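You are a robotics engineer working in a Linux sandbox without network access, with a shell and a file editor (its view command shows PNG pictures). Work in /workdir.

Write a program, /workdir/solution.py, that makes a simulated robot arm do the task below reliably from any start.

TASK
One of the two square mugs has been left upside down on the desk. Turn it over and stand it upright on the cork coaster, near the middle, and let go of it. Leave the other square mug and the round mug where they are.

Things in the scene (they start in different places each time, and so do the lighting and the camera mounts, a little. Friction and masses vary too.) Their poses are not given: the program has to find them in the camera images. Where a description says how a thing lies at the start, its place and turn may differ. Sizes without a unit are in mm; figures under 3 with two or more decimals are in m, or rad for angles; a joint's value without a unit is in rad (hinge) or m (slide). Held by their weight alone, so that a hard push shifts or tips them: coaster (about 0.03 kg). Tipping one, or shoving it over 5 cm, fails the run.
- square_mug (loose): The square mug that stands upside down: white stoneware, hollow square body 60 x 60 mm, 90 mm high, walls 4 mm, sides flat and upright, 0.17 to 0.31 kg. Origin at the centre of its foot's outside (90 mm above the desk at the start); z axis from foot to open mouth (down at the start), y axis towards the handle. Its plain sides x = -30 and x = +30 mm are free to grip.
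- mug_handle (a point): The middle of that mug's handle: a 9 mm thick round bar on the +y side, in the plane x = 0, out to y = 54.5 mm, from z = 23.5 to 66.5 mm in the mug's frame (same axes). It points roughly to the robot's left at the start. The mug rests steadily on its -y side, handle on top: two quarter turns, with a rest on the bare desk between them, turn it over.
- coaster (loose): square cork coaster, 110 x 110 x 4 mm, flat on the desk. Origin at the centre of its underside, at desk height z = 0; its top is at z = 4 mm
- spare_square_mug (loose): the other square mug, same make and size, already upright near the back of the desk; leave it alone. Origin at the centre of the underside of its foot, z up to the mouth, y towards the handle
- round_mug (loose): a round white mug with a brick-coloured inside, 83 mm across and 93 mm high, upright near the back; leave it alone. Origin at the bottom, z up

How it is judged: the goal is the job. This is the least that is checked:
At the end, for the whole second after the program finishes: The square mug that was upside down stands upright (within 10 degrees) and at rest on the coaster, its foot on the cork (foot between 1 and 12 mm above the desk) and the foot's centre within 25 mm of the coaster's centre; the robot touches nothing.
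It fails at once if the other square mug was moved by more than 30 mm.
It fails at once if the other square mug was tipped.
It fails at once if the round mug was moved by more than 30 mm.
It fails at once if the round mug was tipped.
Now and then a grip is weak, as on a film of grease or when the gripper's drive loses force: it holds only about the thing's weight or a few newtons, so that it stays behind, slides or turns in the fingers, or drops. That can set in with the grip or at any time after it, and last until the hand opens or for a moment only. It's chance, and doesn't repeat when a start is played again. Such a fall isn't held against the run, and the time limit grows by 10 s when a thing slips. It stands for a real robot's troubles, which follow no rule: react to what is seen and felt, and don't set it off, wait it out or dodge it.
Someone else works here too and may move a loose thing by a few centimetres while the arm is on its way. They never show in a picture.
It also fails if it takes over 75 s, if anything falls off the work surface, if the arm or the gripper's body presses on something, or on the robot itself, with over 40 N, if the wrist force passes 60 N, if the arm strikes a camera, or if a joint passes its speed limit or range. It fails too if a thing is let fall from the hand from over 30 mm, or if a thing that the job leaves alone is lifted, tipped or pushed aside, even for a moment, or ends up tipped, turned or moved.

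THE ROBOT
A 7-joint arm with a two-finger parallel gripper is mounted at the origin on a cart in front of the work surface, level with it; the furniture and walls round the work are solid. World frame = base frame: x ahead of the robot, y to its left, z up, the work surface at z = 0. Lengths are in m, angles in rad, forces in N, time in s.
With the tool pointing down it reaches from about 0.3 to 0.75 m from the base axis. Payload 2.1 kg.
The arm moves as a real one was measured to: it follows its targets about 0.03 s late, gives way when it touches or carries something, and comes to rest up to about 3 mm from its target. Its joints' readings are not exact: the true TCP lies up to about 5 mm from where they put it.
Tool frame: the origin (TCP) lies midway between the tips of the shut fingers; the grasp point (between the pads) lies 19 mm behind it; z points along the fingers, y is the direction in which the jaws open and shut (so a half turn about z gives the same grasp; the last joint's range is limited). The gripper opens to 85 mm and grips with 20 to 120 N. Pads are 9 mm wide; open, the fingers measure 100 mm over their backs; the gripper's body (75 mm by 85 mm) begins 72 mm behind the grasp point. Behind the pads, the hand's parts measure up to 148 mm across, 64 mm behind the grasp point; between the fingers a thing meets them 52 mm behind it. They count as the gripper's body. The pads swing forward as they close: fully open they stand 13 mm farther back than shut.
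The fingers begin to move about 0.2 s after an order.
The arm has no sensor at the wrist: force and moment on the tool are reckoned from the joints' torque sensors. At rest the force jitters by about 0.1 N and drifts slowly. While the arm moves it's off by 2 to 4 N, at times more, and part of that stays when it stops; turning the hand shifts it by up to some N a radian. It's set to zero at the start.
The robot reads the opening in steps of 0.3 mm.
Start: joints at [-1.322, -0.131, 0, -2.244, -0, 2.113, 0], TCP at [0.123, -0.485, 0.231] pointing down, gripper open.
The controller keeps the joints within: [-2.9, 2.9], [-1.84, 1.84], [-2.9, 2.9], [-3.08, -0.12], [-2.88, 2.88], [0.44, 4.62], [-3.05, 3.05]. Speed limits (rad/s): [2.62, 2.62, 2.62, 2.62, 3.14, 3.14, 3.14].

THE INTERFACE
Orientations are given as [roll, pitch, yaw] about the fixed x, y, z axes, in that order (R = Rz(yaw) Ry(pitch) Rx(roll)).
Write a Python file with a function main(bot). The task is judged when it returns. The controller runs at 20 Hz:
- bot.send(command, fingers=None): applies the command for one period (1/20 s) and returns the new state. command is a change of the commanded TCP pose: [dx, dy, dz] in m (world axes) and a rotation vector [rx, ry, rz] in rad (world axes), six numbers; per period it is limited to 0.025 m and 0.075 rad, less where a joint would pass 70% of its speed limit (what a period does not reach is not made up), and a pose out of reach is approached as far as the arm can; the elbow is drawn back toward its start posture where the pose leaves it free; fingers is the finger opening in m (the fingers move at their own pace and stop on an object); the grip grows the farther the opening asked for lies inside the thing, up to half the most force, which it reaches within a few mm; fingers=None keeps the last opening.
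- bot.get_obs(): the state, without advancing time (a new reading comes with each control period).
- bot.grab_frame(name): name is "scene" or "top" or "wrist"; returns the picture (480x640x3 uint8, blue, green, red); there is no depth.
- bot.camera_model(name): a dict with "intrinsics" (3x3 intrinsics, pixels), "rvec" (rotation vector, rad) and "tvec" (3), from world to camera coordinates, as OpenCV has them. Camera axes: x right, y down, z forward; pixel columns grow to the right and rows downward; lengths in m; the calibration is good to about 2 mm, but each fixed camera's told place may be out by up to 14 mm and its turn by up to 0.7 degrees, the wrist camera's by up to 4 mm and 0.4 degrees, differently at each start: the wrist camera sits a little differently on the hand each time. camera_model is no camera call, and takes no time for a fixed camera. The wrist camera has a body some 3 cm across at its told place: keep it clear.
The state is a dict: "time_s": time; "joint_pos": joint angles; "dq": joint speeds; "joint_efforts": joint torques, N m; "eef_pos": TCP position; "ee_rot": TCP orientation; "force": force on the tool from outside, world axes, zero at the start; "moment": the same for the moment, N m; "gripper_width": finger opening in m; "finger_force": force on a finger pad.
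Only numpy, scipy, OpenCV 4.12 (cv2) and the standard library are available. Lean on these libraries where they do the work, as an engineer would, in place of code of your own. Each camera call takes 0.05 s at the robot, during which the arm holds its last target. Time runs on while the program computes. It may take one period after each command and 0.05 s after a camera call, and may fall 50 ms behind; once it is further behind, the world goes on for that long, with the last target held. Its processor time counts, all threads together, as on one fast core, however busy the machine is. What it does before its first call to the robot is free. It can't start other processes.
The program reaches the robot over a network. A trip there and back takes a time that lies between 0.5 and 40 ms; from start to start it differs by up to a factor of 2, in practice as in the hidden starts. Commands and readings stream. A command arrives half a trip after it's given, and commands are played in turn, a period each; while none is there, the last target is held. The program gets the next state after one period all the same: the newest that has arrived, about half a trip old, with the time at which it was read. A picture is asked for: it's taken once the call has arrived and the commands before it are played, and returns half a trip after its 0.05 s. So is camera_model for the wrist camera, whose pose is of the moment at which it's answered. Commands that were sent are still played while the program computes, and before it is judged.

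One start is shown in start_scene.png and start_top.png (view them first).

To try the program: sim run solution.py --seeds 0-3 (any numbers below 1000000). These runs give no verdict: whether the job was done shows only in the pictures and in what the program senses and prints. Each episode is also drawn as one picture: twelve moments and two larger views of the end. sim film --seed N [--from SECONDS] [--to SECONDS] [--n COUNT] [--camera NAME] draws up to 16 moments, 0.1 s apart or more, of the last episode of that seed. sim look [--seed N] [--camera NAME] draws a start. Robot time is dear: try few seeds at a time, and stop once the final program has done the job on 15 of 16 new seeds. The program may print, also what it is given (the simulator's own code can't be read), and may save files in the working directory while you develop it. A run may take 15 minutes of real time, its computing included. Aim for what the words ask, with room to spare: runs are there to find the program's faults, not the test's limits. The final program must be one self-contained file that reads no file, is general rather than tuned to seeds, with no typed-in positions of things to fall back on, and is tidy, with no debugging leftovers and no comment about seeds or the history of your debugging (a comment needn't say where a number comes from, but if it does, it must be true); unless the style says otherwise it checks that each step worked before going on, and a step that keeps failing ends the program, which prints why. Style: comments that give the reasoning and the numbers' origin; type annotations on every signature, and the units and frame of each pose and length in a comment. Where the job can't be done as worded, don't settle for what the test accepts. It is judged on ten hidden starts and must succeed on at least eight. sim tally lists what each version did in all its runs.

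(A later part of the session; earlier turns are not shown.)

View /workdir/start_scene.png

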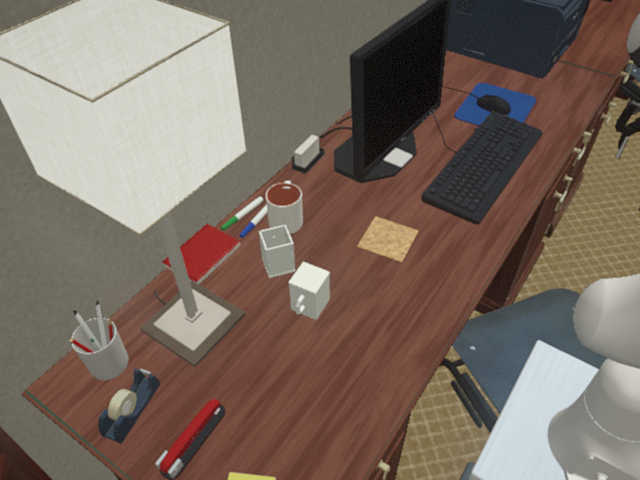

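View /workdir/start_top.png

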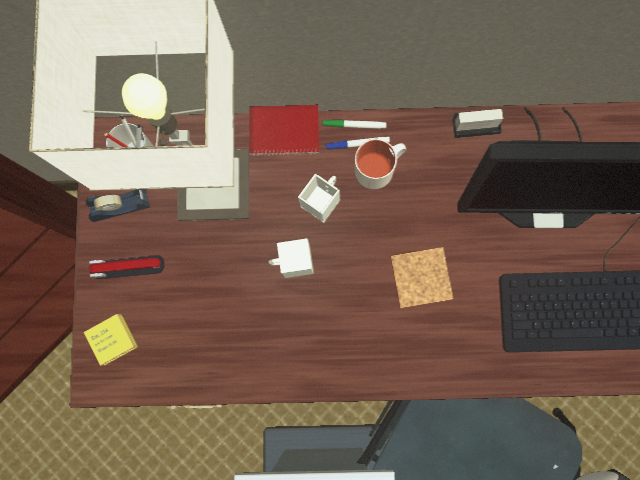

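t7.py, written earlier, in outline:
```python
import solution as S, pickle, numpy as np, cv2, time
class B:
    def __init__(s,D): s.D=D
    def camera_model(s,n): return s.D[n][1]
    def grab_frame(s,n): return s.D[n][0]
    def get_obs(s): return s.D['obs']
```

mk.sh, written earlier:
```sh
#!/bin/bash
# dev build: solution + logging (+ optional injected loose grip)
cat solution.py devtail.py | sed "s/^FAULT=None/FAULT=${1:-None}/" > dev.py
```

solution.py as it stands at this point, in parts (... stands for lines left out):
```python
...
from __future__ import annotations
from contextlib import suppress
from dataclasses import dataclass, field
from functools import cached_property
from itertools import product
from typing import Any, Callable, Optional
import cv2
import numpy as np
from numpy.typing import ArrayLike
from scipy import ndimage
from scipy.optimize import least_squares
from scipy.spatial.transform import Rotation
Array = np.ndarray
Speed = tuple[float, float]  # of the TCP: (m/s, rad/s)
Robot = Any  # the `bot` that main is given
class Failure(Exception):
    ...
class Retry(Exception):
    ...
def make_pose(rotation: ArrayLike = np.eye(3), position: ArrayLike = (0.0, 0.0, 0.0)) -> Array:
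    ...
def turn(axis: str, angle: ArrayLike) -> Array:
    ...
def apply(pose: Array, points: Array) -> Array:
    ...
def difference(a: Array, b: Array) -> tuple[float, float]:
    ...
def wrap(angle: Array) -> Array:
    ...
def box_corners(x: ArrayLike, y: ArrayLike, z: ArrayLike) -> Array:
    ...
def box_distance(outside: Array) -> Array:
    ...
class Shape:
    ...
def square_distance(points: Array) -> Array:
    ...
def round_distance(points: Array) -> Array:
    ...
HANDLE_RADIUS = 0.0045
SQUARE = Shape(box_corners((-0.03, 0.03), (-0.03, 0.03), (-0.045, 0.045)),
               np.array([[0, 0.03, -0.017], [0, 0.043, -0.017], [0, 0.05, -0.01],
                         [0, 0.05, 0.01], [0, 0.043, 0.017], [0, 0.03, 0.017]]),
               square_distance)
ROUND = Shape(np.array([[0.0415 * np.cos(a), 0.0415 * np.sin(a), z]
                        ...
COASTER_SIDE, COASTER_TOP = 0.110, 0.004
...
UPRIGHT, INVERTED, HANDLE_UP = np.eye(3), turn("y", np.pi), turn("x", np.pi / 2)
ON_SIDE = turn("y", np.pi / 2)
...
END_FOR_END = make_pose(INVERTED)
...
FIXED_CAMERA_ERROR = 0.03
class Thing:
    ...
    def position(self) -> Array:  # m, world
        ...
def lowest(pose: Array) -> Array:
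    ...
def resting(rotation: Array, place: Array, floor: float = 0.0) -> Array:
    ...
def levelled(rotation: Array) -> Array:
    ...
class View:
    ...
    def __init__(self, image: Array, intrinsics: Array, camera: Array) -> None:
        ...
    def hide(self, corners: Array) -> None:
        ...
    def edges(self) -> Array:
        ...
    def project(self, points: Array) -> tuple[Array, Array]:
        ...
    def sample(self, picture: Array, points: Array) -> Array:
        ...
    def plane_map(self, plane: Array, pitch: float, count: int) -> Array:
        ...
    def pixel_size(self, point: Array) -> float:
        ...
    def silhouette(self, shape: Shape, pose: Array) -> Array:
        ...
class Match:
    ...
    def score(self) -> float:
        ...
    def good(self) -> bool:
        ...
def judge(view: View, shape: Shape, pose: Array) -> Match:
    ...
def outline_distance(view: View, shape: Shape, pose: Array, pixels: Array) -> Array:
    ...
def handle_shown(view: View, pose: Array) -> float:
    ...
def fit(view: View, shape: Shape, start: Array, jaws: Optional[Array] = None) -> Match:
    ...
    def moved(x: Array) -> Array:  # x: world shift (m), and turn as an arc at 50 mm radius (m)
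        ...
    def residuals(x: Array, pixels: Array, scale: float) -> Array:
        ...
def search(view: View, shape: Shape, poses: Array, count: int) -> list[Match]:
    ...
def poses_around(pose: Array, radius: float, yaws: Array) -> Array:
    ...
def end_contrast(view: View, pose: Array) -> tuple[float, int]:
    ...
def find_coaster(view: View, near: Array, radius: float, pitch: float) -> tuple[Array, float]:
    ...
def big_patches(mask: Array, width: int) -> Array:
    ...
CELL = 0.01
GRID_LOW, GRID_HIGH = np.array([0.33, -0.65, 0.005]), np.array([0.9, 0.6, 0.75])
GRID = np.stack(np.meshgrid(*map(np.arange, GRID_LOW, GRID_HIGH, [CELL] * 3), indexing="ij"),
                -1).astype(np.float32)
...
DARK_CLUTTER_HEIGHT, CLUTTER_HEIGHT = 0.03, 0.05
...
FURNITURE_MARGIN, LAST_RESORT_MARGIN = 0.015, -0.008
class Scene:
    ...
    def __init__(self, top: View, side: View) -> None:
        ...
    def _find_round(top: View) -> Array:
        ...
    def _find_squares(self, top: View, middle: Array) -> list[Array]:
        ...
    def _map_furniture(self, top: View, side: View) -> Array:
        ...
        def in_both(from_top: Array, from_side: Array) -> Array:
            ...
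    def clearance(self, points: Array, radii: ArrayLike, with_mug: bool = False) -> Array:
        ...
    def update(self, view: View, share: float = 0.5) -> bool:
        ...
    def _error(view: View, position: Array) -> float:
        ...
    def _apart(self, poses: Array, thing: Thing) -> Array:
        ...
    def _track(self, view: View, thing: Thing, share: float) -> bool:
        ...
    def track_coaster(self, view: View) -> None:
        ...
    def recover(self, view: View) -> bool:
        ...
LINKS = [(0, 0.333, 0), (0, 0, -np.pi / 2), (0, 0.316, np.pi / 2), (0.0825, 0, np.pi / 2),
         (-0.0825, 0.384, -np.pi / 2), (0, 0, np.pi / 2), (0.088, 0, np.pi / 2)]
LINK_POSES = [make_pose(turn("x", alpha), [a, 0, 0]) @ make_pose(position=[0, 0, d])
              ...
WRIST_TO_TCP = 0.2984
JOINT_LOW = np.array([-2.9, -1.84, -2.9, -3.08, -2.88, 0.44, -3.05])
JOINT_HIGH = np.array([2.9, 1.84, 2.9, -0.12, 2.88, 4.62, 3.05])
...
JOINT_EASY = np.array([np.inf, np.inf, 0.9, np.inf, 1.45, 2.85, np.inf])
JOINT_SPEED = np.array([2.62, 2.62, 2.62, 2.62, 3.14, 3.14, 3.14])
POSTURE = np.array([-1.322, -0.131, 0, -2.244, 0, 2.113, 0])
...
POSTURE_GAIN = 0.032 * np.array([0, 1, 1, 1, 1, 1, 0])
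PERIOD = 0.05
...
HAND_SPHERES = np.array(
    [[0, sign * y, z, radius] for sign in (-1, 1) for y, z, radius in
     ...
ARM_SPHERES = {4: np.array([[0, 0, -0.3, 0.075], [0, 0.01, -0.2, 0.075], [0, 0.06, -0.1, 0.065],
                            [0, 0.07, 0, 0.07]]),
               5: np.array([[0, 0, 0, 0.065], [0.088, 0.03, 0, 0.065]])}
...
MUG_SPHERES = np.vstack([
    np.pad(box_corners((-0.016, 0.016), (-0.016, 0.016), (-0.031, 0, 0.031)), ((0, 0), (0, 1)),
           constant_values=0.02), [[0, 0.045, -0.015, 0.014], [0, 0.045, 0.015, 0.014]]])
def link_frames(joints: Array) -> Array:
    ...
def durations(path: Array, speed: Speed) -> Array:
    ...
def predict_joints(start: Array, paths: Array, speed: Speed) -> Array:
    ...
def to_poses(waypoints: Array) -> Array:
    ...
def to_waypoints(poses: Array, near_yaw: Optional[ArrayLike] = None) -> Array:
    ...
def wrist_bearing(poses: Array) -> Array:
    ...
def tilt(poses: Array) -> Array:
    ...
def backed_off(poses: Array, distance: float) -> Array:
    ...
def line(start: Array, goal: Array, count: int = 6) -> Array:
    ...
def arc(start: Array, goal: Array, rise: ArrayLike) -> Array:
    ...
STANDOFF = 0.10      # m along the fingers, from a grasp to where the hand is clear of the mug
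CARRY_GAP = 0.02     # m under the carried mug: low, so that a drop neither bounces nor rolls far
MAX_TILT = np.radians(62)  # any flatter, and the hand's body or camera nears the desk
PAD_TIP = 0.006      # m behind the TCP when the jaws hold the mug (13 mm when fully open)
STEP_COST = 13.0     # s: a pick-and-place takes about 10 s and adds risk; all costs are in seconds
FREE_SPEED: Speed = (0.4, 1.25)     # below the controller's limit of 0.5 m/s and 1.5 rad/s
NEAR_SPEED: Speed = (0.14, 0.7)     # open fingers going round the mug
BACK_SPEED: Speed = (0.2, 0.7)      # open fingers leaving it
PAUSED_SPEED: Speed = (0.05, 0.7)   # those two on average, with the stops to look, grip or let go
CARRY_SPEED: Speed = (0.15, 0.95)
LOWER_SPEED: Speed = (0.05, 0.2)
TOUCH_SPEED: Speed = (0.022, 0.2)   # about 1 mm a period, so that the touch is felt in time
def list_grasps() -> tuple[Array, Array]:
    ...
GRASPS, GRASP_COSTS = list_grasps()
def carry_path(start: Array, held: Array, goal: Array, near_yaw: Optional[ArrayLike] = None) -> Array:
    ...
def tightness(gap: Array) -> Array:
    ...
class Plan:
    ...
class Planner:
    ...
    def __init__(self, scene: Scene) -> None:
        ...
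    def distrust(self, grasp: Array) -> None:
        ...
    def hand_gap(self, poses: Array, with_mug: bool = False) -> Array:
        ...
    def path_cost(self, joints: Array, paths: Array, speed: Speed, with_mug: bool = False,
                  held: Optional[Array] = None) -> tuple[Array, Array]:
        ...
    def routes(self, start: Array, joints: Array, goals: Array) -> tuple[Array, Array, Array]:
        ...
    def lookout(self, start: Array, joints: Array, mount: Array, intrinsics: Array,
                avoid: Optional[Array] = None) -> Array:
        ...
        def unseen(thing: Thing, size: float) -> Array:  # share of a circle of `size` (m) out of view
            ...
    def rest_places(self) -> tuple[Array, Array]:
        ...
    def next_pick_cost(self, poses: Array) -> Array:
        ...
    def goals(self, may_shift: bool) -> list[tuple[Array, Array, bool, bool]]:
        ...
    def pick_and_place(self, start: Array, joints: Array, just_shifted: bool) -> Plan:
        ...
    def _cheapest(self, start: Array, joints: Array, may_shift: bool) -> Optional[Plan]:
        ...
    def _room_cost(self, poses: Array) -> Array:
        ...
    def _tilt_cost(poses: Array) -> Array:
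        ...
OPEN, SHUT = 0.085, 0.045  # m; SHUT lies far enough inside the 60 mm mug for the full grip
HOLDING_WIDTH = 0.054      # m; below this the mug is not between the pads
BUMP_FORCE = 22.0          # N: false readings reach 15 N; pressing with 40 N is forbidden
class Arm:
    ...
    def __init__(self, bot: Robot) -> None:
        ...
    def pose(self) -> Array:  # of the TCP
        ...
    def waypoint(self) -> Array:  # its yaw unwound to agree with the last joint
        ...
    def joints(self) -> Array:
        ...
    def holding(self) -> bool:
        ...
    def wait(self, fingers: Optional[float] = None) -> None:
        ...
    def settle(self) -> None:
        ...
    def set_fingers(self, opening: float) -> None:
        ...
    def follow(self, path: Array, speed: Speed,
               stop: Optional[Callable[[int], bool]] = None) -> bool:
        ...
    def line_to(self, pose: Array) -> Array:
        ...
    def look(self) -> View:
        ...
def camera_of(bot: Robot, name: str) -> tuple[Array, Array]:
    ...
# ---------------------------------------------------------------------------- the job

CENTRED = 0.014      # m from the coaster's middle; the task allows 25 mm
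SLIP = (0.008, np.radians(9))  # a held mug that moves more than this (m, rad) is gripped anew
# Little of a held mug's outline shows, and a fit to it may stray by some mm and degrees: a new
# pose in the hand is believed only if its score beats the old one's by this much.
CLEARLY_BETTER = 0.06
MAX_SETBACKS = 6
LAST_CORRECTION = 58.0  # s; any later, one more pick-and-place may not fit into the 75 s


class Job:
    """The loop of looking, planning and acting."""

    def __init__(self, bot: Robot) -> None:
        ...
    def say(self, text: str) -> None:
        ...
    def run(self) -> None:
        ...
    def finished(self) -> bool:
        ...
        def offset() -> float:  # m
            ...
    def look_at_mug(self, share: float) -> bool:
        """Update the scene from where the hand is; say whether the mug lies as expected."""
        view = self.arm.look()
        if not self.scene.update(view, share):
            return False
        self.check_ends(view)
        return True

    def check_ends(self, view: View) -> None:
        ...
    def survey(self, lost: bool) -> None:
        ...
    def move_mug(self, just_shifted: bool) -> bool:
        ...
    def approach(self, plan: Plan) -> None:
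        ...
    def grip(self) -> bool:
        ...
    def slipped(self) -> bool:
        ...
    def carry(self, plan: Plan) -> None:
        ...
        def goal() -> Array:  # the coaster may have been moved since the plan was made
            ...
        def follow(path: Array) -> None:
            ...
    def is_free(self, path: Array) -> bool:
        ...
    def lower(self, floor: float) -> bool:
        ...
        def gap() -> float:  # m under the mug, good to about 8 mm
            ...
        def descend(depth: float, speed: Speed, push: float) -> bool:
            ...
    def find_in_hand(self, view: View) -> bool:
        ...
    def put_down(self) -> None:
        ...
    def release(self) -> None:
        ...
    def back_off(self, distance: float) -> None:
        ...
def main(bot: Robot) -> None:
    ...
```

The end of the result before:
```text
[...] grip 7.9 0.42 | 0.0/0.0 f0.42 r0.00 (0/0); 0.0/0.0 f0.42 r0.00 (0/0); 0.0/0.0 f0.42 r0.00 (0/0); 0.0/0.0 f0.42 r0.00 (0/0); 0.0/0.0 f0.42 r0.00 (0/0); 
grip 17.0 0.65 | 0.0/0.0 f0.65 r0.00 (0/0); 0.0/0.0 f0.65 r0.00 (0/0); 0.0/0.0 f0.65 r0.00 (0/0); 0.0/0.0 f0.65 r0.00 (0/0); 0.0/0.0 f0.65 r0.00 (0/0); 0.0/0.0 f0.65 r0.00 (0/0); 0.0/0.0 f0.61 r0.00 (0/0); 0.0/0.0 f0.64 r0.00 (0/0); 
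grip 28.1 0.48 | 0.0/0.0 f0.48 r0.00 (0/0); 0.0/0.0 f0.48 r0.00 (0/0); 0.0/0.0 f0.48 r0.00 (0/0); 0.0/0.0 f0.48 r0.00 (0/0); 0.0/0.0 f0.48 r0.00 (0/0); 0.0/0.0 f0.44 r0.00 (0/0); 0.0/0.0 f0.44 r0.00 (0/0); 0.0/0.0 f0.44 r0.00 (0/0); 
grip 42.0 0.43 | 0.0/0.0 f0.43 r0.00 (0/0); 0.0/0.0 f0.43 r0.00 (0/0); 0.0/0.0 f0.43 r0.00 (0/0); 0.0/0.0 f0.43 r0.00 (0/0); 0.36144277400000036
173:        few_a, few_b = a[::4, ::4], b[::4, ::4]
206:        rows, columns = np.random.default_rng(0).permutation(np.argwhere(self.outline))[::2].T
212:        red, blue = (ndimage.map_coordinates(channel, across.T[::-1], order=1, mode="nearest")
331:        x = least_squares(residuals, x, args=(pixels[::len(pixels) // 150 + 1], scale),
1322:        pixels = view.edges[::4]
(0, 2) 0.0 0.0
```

```bash
cd /workdir && sim run solution.py --seeds 104-107
```

```text
seed 104: ran (30.12 s, 0.89 s of it while the program computed)
  peaks (forces smoothed over 0.04 s; joint_speed as a share of its limit): {'wrist_N': 6.89, 'joint_speed': 0.59}
  printed:
      3.0 s  laying the mug on its side
     15.2 s  taking the mug to the coaster
     28.8 s  the mug's middle is 5 mm from the coaster's
     28.8 s  done: the mug stands upright on the coaster
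seed 105: ran (38.76 s, 1.04 s of it while the program computed)
  peaks (forces smoothed over 0.04 s; joint_speed as a share of its limit): {'wrist_N': 9.15, 'joint_speed': 0.57}; upsets: ['square_mug was moved 29 mm at 3.6 s']
  printed:
      3.0 s  shifting the mug into the open
      4.5 s  setback: things are not where they were
      4.5 s  shifting the mug into the open
     13.0 s  laying the mug on its side
     23.7 s  taking the mug to the coaster
     37.4 s  the mug's middle is 5 mm from the coaster's
     37.4 s  done: the mug stands upright on the coaster
seed 106: ran (42.86 s, 1.75 s of it while the program computed)
  peaks (forces smoothed over 0.04 s; joint_speed as a share of its limit): {'wrist_N': 8.56, 'joint_speed': 0.59}
  printed:
      2.9 s  shifting the mug into the open
      4.9 s  setback: things are not where they were
      6.9 s  shifting the mug into the open
     18.2 s  laying the mug on its side
     28.7 s  taking the mug to the coaster
     41.5 s  the mug's middle is 6 mm from the coaster's
     41.5 s  done: the mug stands upright on the coaster
seed 107: ran (29.17 s, 1.09 s of it while the program computed)
  peaks (forces smoothed over 0.04 s; joint_speed as a share of its limit): {'wrist_N': 7.01, 'joint_speed': 0.59}
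  printed:
      3.2 s  laying the mug on its side
     14.7 s  taking the mug to the coaster
     27.8 s  the mug's middle is 2 mm from the coaster's
     27.8 s  done: the mug stands upright on the coaster
seed 104 drawn, picture: /workdir/pics/film_36_104.png
seed 105 drawn, picture: /workdir/pics/film_36_105.png
seed 106 drawn, picture: /workdir/pics/film_36_106.png
seed 107 drawn, picture: /workdir/pics/film_36_107.png
4 run
```

View /workdir/pics/film_36_106.png

```bash
cd /workdir && sim film --seed 106 --from 2.6 --to 11 --n 16 --camera wrist; cat > ends.py <<'E'
import sys,cv2,glob,os,numpy as np
o=[]
for s in sys.argv[1:]:
    im=cv2.imread(max(glob.glob(f'pics/film_*_{s}.png'),key=os.path.getmtime))
    a=np.hstack([cv2.resize(im[:225,:300],(400,300)),cv2.resize(im[675:],(800,300))]);cv2.putText(a,s,(10,290),0,1,(0,255,255),2);o.append(a)
cv2.imwrite('d/ends.png',np.vstack(o))
E
python3 ends.py 104 105 106 107
```

View /workdir/d/ends.png

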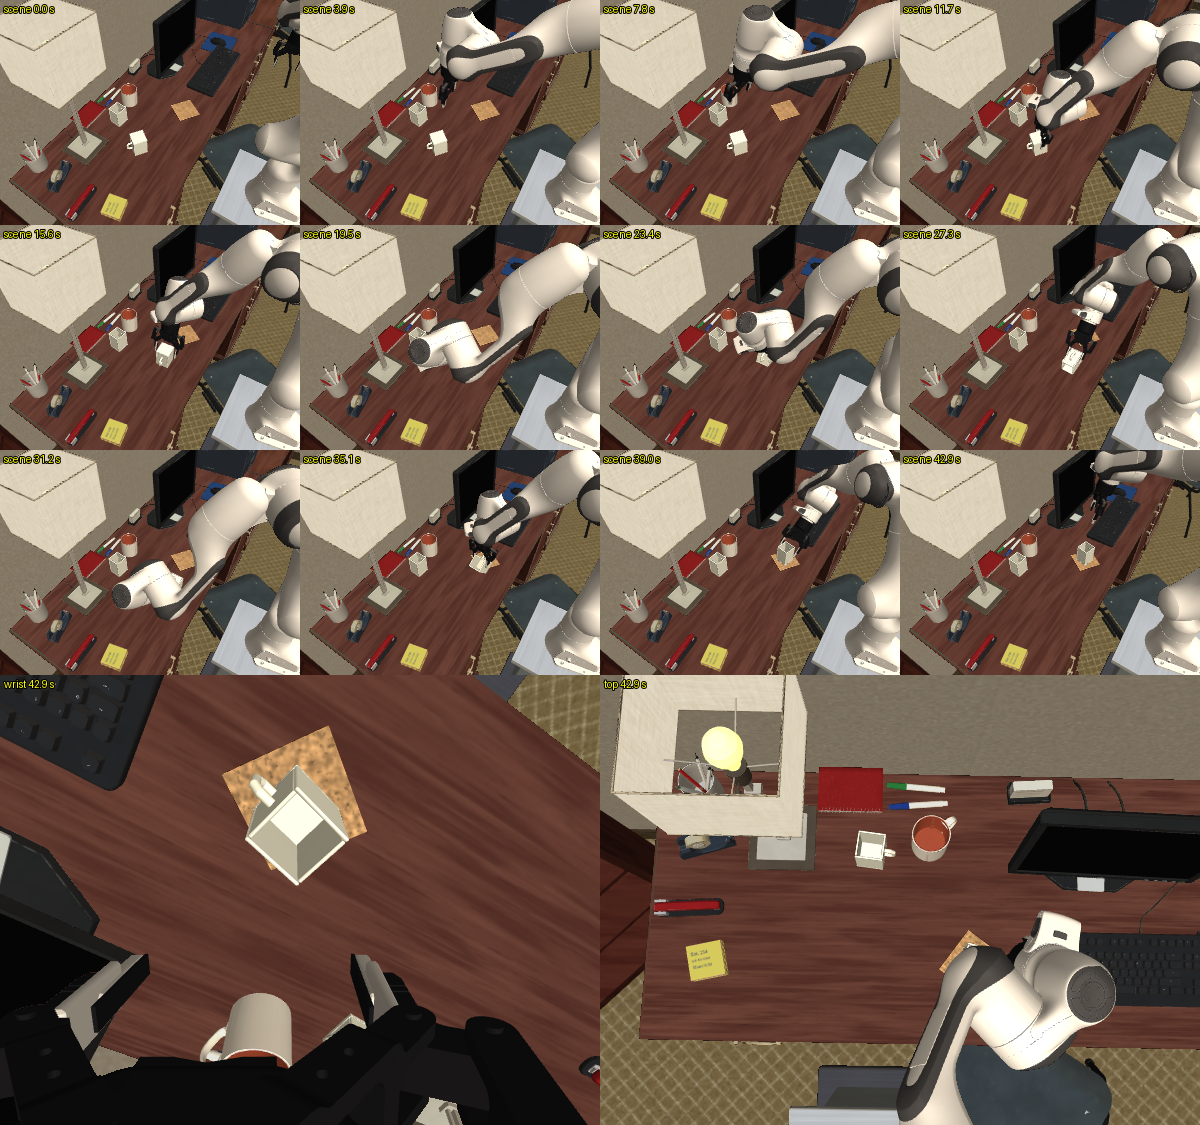

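```text
picture: /workdir/pics/part_3_106.png
```

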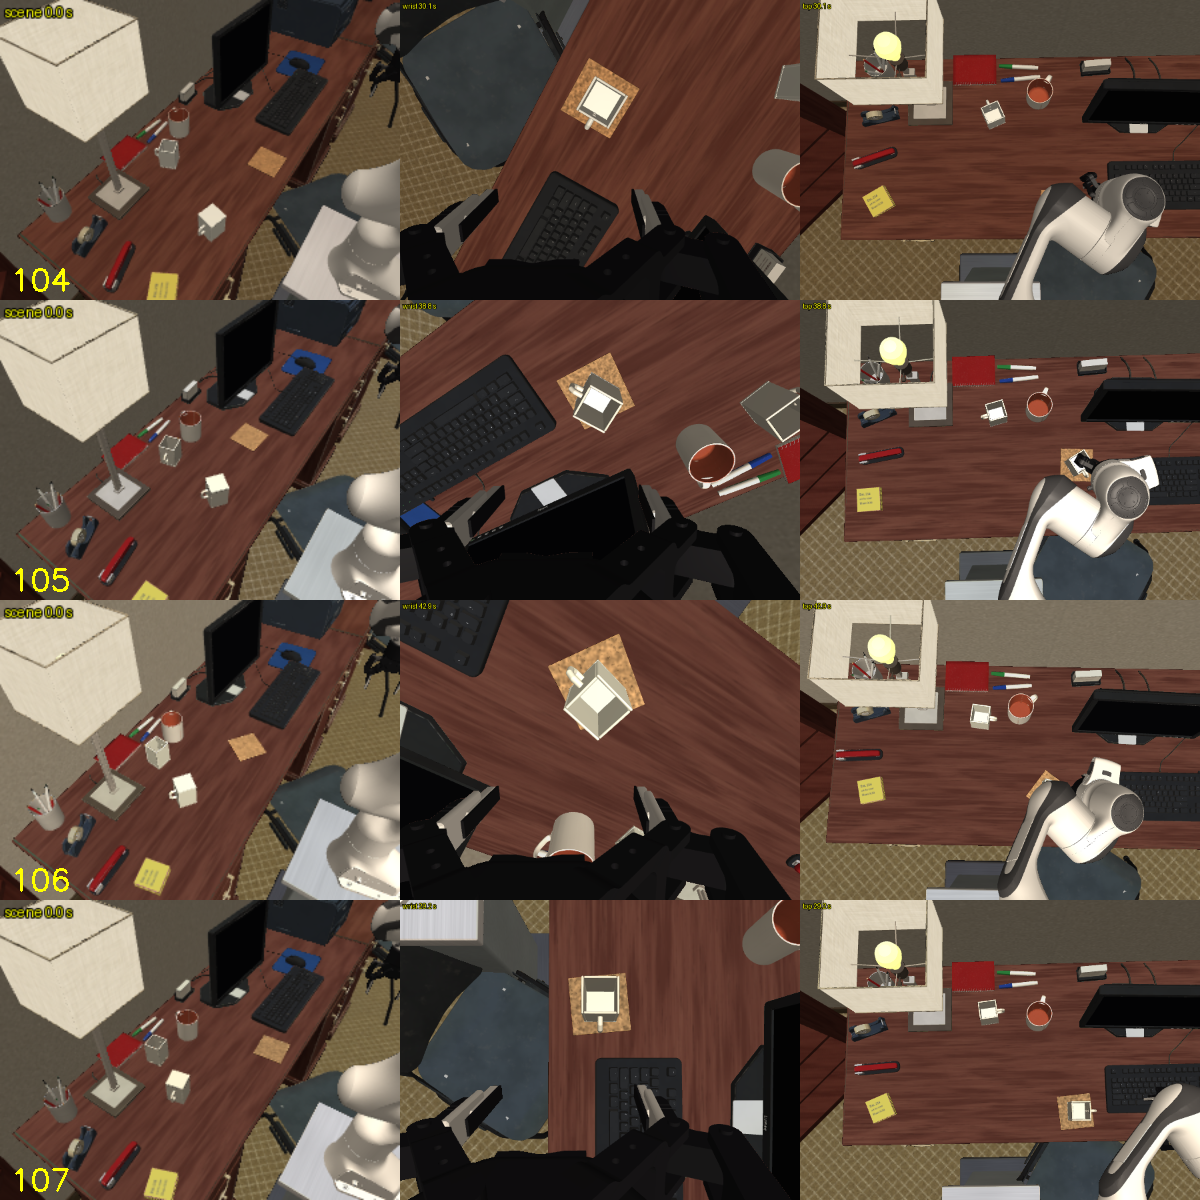

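View /workdir/pics/part_3_106.png

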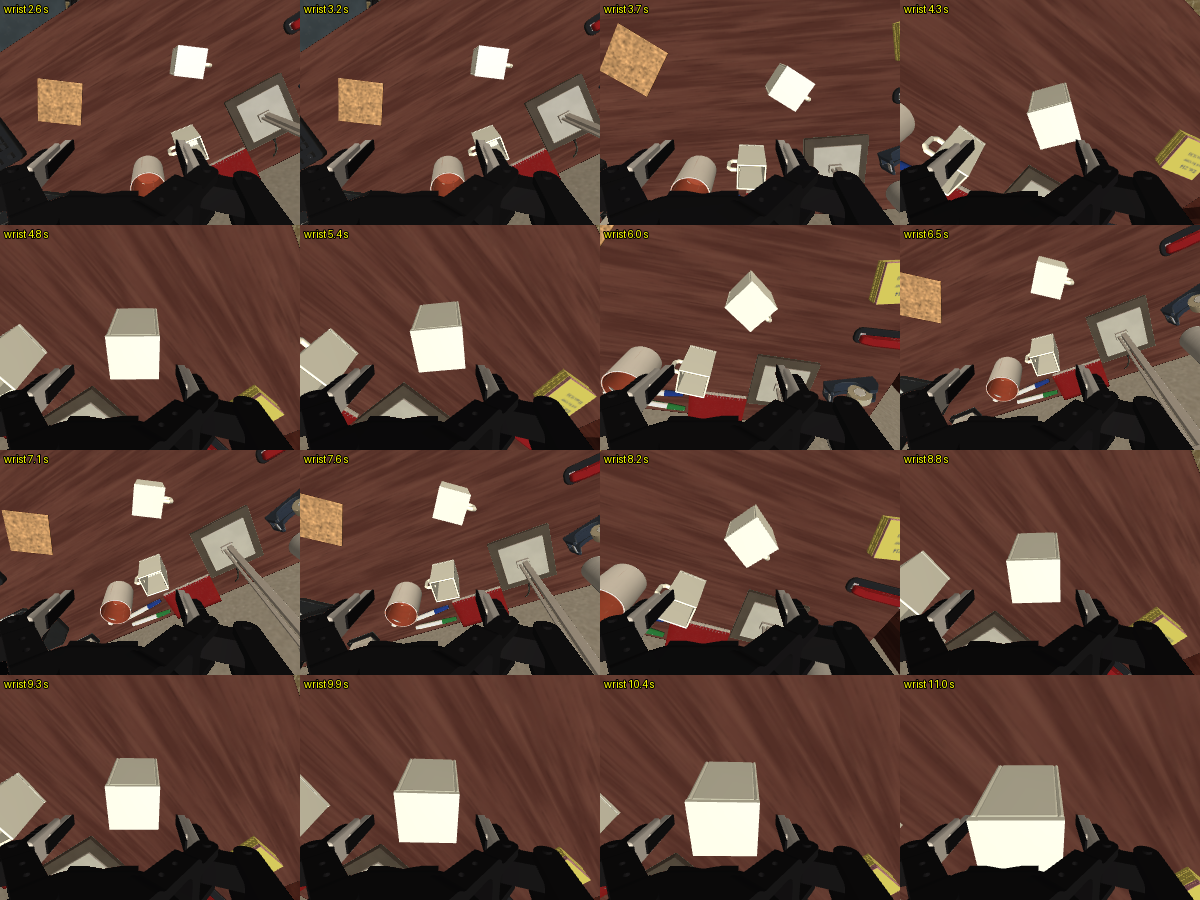

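```bash
cd /workdir && ./mk.sh && python3 - <<'E'
s=open('dev.py').read()
s=s.replace('MAX_SETBACKS = 6','MAX_SETBACKS = 1')
s=s.replace('''        view = self.arm.look()
        if not self.scene.update(view, share):''','''        view = self.arm.look(); _SH.append(('x', ([(t.pose.copy(), t.error) for t in (self.scene.mug, self.scene.spare, self.scene.round)], self.arm.mount.copy(), self.arm.intrinsics), self.arm.state))
        if self.arm.state['time_s'] > 6: raise Failure('enough')
        if not self.scene.update(view, share):''')
open('dev.py','w').write(s)
E
sim run dev.py --seeds 106; cat > t24.py <<'E'
from t7 import *
class WB:
    def grab_frame(s,n): return s.im
b=B(pickle.load(open('d/p0.pkl','rb')));arm=S.Arm(b);arm.bot=WB();sc=S.Scene(*load(0)[1])
SH,L=pickle.load(open('d/r17.pkl','rb'));i=min(k for k,x in enumerate(SH) if x[0]=='x')
T,arm.mount,arm.intrinsics=SH[i][1];o=[]
for x in (SH[2],SH[i-1]):
  arm.state=x[2];arm.bot.im=x[1];v=arm.look()
  for t,(p,e) in zip((sc.mug,sc.spare,sc.round),T): t.pose,t.error=p,e
  print(sc.update(v,.45))
  im=arm.bot.im.copy();im[v.white]=im[v.white]//2+np.uint8([120,0,0]);im[v.wood]//=2;im[v.cork]=(0,200,0)
  for p in v.edges: cv2.circle(im,tuple(map(int,p)),1,(0,0,255))
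  for t,(p,e) in zip((sc.mug,sc.spare,sc.round),T):
    m=S.judge(v,t.shape,t.pose);print(p[:3,3],e,t.position,t.error,m.found,m.refuted)
    for Q,c in((t.pose,(0,255,0)),(p,(0,255,255))): cv2.drawContours(im,cv2.findContours(v.silhouette(t.shape,Q),0,1)[0],-1,c,1)
  o.append(np.vstack([x[1],im]))
cv2.imwrite('d/a.png',np.hstack(o))
E
python3 t24.py
```

View /workdir/d/a.png

```text
seed 106: ran (13.77 s, 0.72 s of it while the program computed)
  peaks (forces smoothed over 0.04 s; joint_speed as a share of its limit): {'wrist_N': 9.04, 'joint_speed': 0.49}
  printed:
          survey 0.0-2.8 None mug [0.533 0.079 0.048] up [-0.  0. -1.] [ 0.708 -0.007]~6 [ 0.738 -0.139]~7 [ 0.461 -0.241]~9
          plan cost 29.9 pick [ 0.53  0.08 -0.26  0.93] place [ 0.47 -0.04 -0.26  1.63] gap 0.093 jaw 0 margin 0.015
      2.8 s  shifting the mug into the open
          look_at_mug 4.8-4.8 True mug [0.53  0.08  0.054] up [-0.  0. -1.] [ 0.708 -0.007]~6 [ 0.738 -0.139]~7 [ 0.461 -0.241]~9
          look_at_mug 5.8-5.8 True mug [0.53  0.081 0.051] up [-0.  0. -1.] [ 0.708 -0.007]~6 [ 0.738 -0.139]~7 [ 0.461 -0.241]~9
          grip 6.8-7.3 True held [-0.0002  0.     -0.0076] mount [-0.0656 -0.021  -0.1715]
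          carry 7.3-9.3 None 
          lower 9.3-10.8 True gap 5.4 up [ 0. -0. -1.] F [-1.2 -4.8  4.4] w 0.059
          look_at_mug 12.4-12.4 raised enough
    stopped: enough
    max |F| 23.2 qmax [1.32 0.42 0.49 2.46 0.47 2.79 2.15] file 17
seed 106 drawn, picture: /workdir/pics/film_37_106.png
1 run
True
[0.533 0.079 0.048] 0.005330757424668409 [0.533 0.08  0.048] 0.005330454507884304 0.8013468013468014 0.0
[ 0.708 -0.007  0.046] 0.0061160116176005065 [ 0.708 -0.006  0.046] 0.006115718369606843 0.4471830985915493 0.0
[ 0.738 -0.139  0.047] 0.006776080759607785 [ 0.738 -0.139  0.047] 0.006774159499320295 0.6071428571428571 0.0
True
[0.533 0.079 0.048] 0.005330757424668409 [0.531 0.08  0.053] 0.004457287832812329 0.5761078998073218 0.007707129094412331
[ 0.708 -0.007  0.046] 0.0061160116176005065 [ 0.708 -0.007  0.046] 0.0061160116176005065 0.3333333333333333 0.008849557522123894
[ 0.738 -0.139  0.047] 0.006776080759607785 [ 0.738 -0.139  0.047] 0.006776080759607785 0.0 0.0
```

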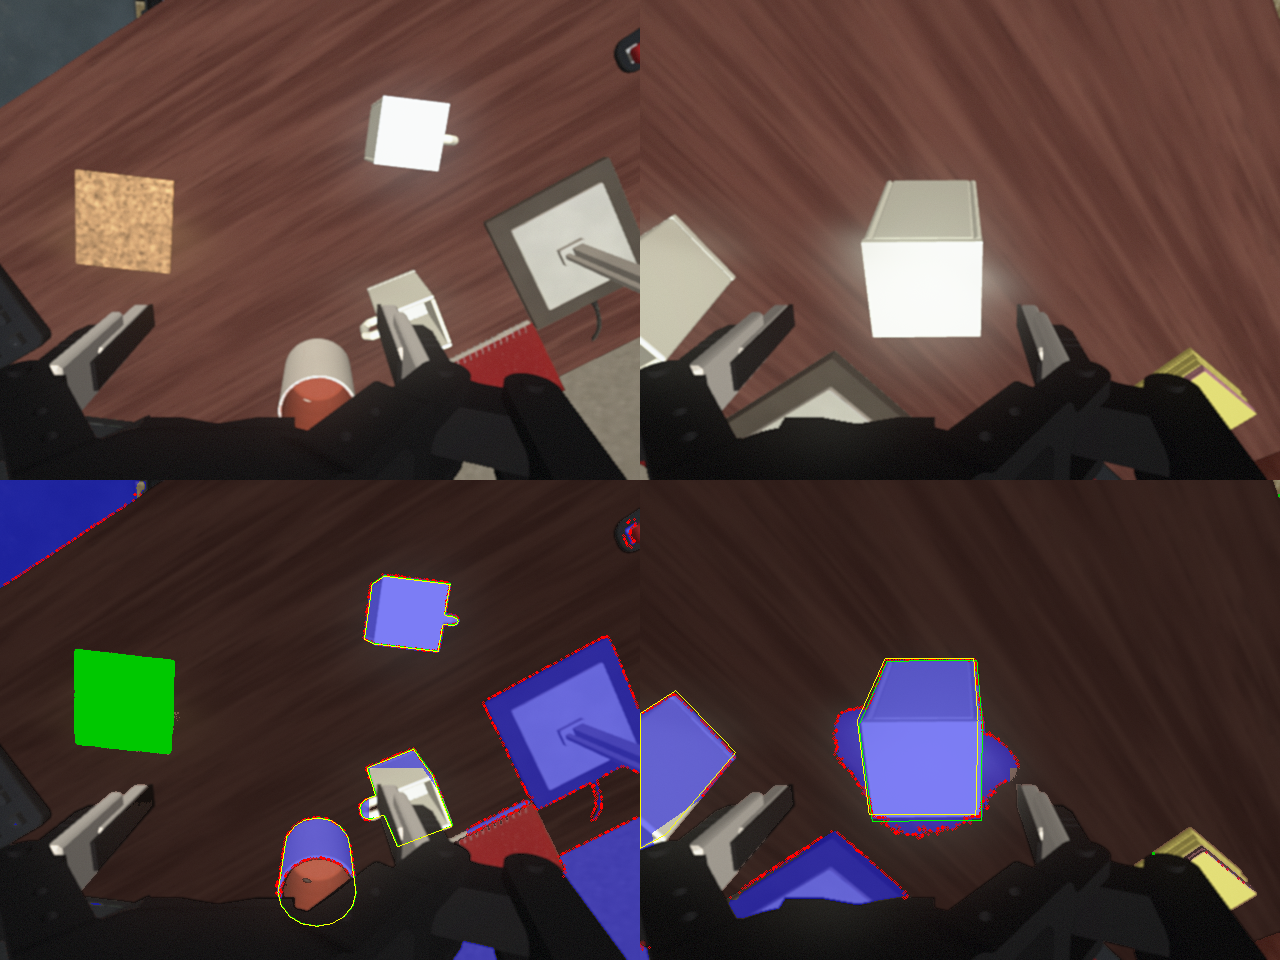

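```bash
cd /workdir && cat > t25.py <<'E'
from t7 import *
SH,L=pickle.load(open('d/r17.pkl','rb'));W=[x for x in SH if x[0]=='wrist']
im=cv2.GaussianBlur(W[1][1],(5,5),.8).astype(float)+4
for nm,pr in(('right',im[285,330:430:4]),('down',im[325:400:3,280]),('up',im[250:150:-6,290])):
    print(nm);print(pr[:,::-1].T.round().astype(int));print(np.log(pr[:,2]/pr[:,1]).round(2));print(np.log(pr[:,1]/pr[:,0]).round(2))
cv2.imwrite('d/a.png',np.vstack([np.hstack([x[1] for x in W[i:i+3]]) for i in (2,5)]+[np.hstack([SH[0][1],SH[1][1],W[-1][1]])]))
import glob
for f in range(18):
    SH,L=pickle.load(open(f'd/r{f}.pkl','rb'));print(f,max(np.percentile(x[1].min(2),99.7) for x in SH if x[0]=='wrist'),end='; ')
E
python3 t25.py
```

View /workdir/d/a.png

```text
right
[[253 252 252 190 159 155 153 144 137 132 128 125 120 119 116 118 120 119 118 116 115 113 110 109 110]
 [254 253 253 181 143 138 134 126 119 112 107 102  96  93  88  87  86  84  82  80  77  75  72  71  71]
 [251 251 250 171 132 127 123 116 110 104  98  93  88  85  80  78  77  75  72  71  68  67  63  62  62]]
[-0.   -0.   -0.    0.05  0.11  0.12  0.13  0.13  0.14  0.16  0.18  0.2   0.22  0.25  0.28  0.3   0.33  0.35  0.36  0.37  0.4   0.41  0.42  0.43  0.44]
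[0.01 0.01 0.01 0.06 0.08 0.08 0.09 0.08 0.08 0.07 0.09 0.09 0.09 0.09 0.1  0.11 0.11 0.11 0.13 0.12 0.12 0.11 0.13 0.14 0.14]
down
[[254 254 253 253 177 135 137 138 134 127 121 118 117 116 115 112 110 110 114 115 115 111 106 106 104]
 [255 255 255 255 165 112 112 111 109 103  98  94  92  90  88  85  83  81  82  83  82  79  74  73  71]
 [252 252 252 251 154 101 102 100  97  93  88  85  83  81  79  77  74  72  74  73  73  69  65  64  62]]
[-0.   -0.   -0.01 -0.01  0.07  0.19  0.2   0.22  0.21  0.21  0.21  0.23  0.24  0.25  0.27  0.28  0.28  0.31  0.33  0.33  0.34  0.34  0.36  0.37  0.38]
[0.01 0.01 0.01 0.02 0.07 0.1  0.09 0.1  0.12 0.1  0.11 0.1  0.1  0.11 0.11 0.1  0.11 0.12 0.1  0.13 0.12 0.14 0.13 0.13 0.14]
up
[[253 253 217 192 189 188 186 185 184 182 181 181 116 118 119 124 123]
 [254 254 218 190 187 185 183 182 181 179 177 177  83  81  82  85  85]
 [251 251 196 170 168 166 164 163 162 160 159 159  73  71  71  73  73]]
[-0.   -0.   -0.    0.01  0.01  0.02  0.02  0.02  0.02  0.02  0.02  0.02  0.33  0.38  0.37  0.38  0.37]
[0.01 0.01 0.11 0.11 0.11 0.11 0.11 0.11 0.11 0.11 0.11 0.11 0.13 0.13 0.14 0.15 0.15]
0 240.0; 1 255.0; 2 255.0; 3 255.0; 4 255.0; 5 255.0; 6 253.0; 7 248.0; 8 255.0; 9 252.0; 10 252.0; 11 253.0; 12 255.0; 13 254.0; 14 255.0; 15 255.0; 16 255.0; 17 249.0;
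```

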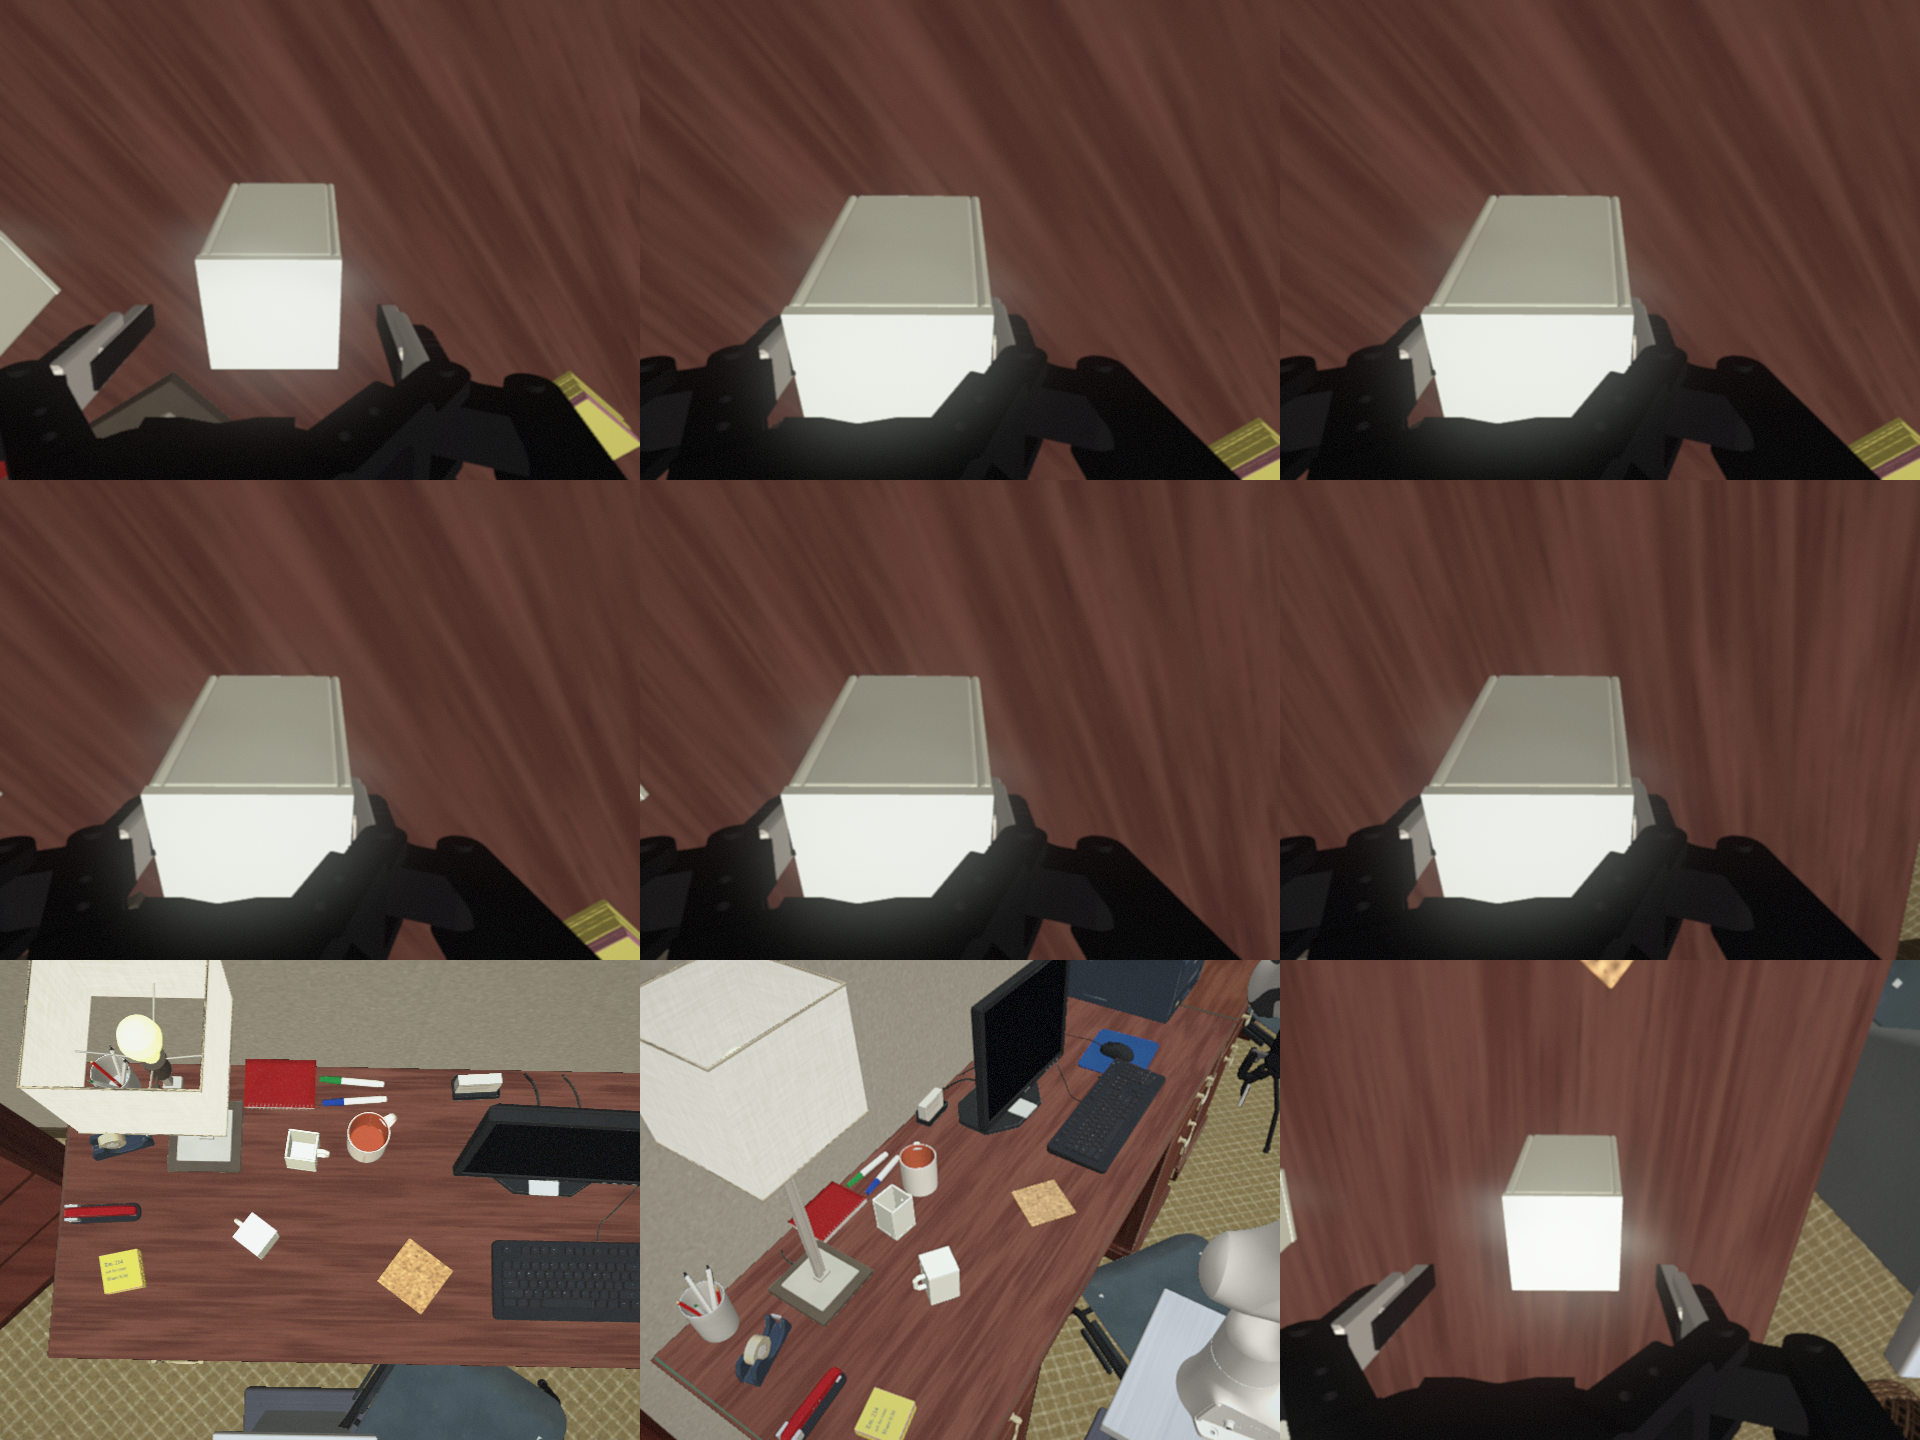

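```bash
cd /workdir && cat > t26.py <<'E'
from t7 import *
K=np.array([[500,0,320],[0,500,240],[0,0,1.]]);R=[]
for f in range(18):
    SH,L=pickle.load(open(f'd/r{f}.pkl','rb'));best=None;st=[]
    for x in SH:
        if x[0]!='wrist':continue
        v=S.View(x[1],K,np.eye(4));r,g=v.red,v.brightness
        a=np.log(r/g);ad=np.median(a[v.wood])
        ex=r**2-(g*np.exp(ad-.43))**2;ex/=np.median(ex[v.wood])
        glow=cv2.blur(np.float32(g>225),(61,61))
        c=v.white&(glow>.02)&(g<175)&(ex>.55)
        c=cv2.morphologyEx(np.uint8(c),cv2.MORPH_OPEN,np.ones((3,3)))>0
        core=(cv2.erode(np.uint8(v.white),np.ones((15,15)))>0)&(g>120)&(g<215);core[320:]=0;core[:,:150]=0;core[:,400:]=0
        if core.sum()>2000: st.append(np.median(a[core])-ad)
        if best is None or c.sum()>best[0]:
            im=x[1].copy();im[c]=(255,0,255);best=(c.sum(),im)
    print(f,best[0],np.round([min(st),np.median(st),max(st)],2));R.append(cv2.resize(best[1],(400,300)))
cv2.imwrite('d/a.png',np.vstack([np.hstack((R+R[:2])[i:i+5]) for i in (0,5,10,15)]))
E
python3 t26.py
```

View /workdir/d/a.png

```text
0 0 [-0.47 -0.47 -0.45]
1 9 [-0.42 -0.42 -0.39]
2 0 [-0.42 -0.4  -0.4 ]
3 0 [-0.44 -0.43 -0.42]
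4 2439 [-0.39 -0.36 -0.35]
5 24574 [-0.34 -0.32 -0.31]
6 9 [-0.43 -0.41 -0.4 ]
7 2216 [-0.43 -0.39 -0.35]
8 0 [-0.44 -0.43 -0.43]
9 13954 [-0.43 -0.38 -0.35]
10 9 [-0.47 -0.42 -0.39]
11 0 [-0.47 -0.45 -0.42]
12 45 [-0.4  -0.38 -0.37]
13 67 [-0.41 -0.39 -0.38]
14 0 [-0.44 -0.43 -0.42]
15 9 [-0.41 -0.4  -0.38]
16 9 [-0.41 -0.39 -0.39]
17 4023 [-0.43 -0.43 -0.42]
```

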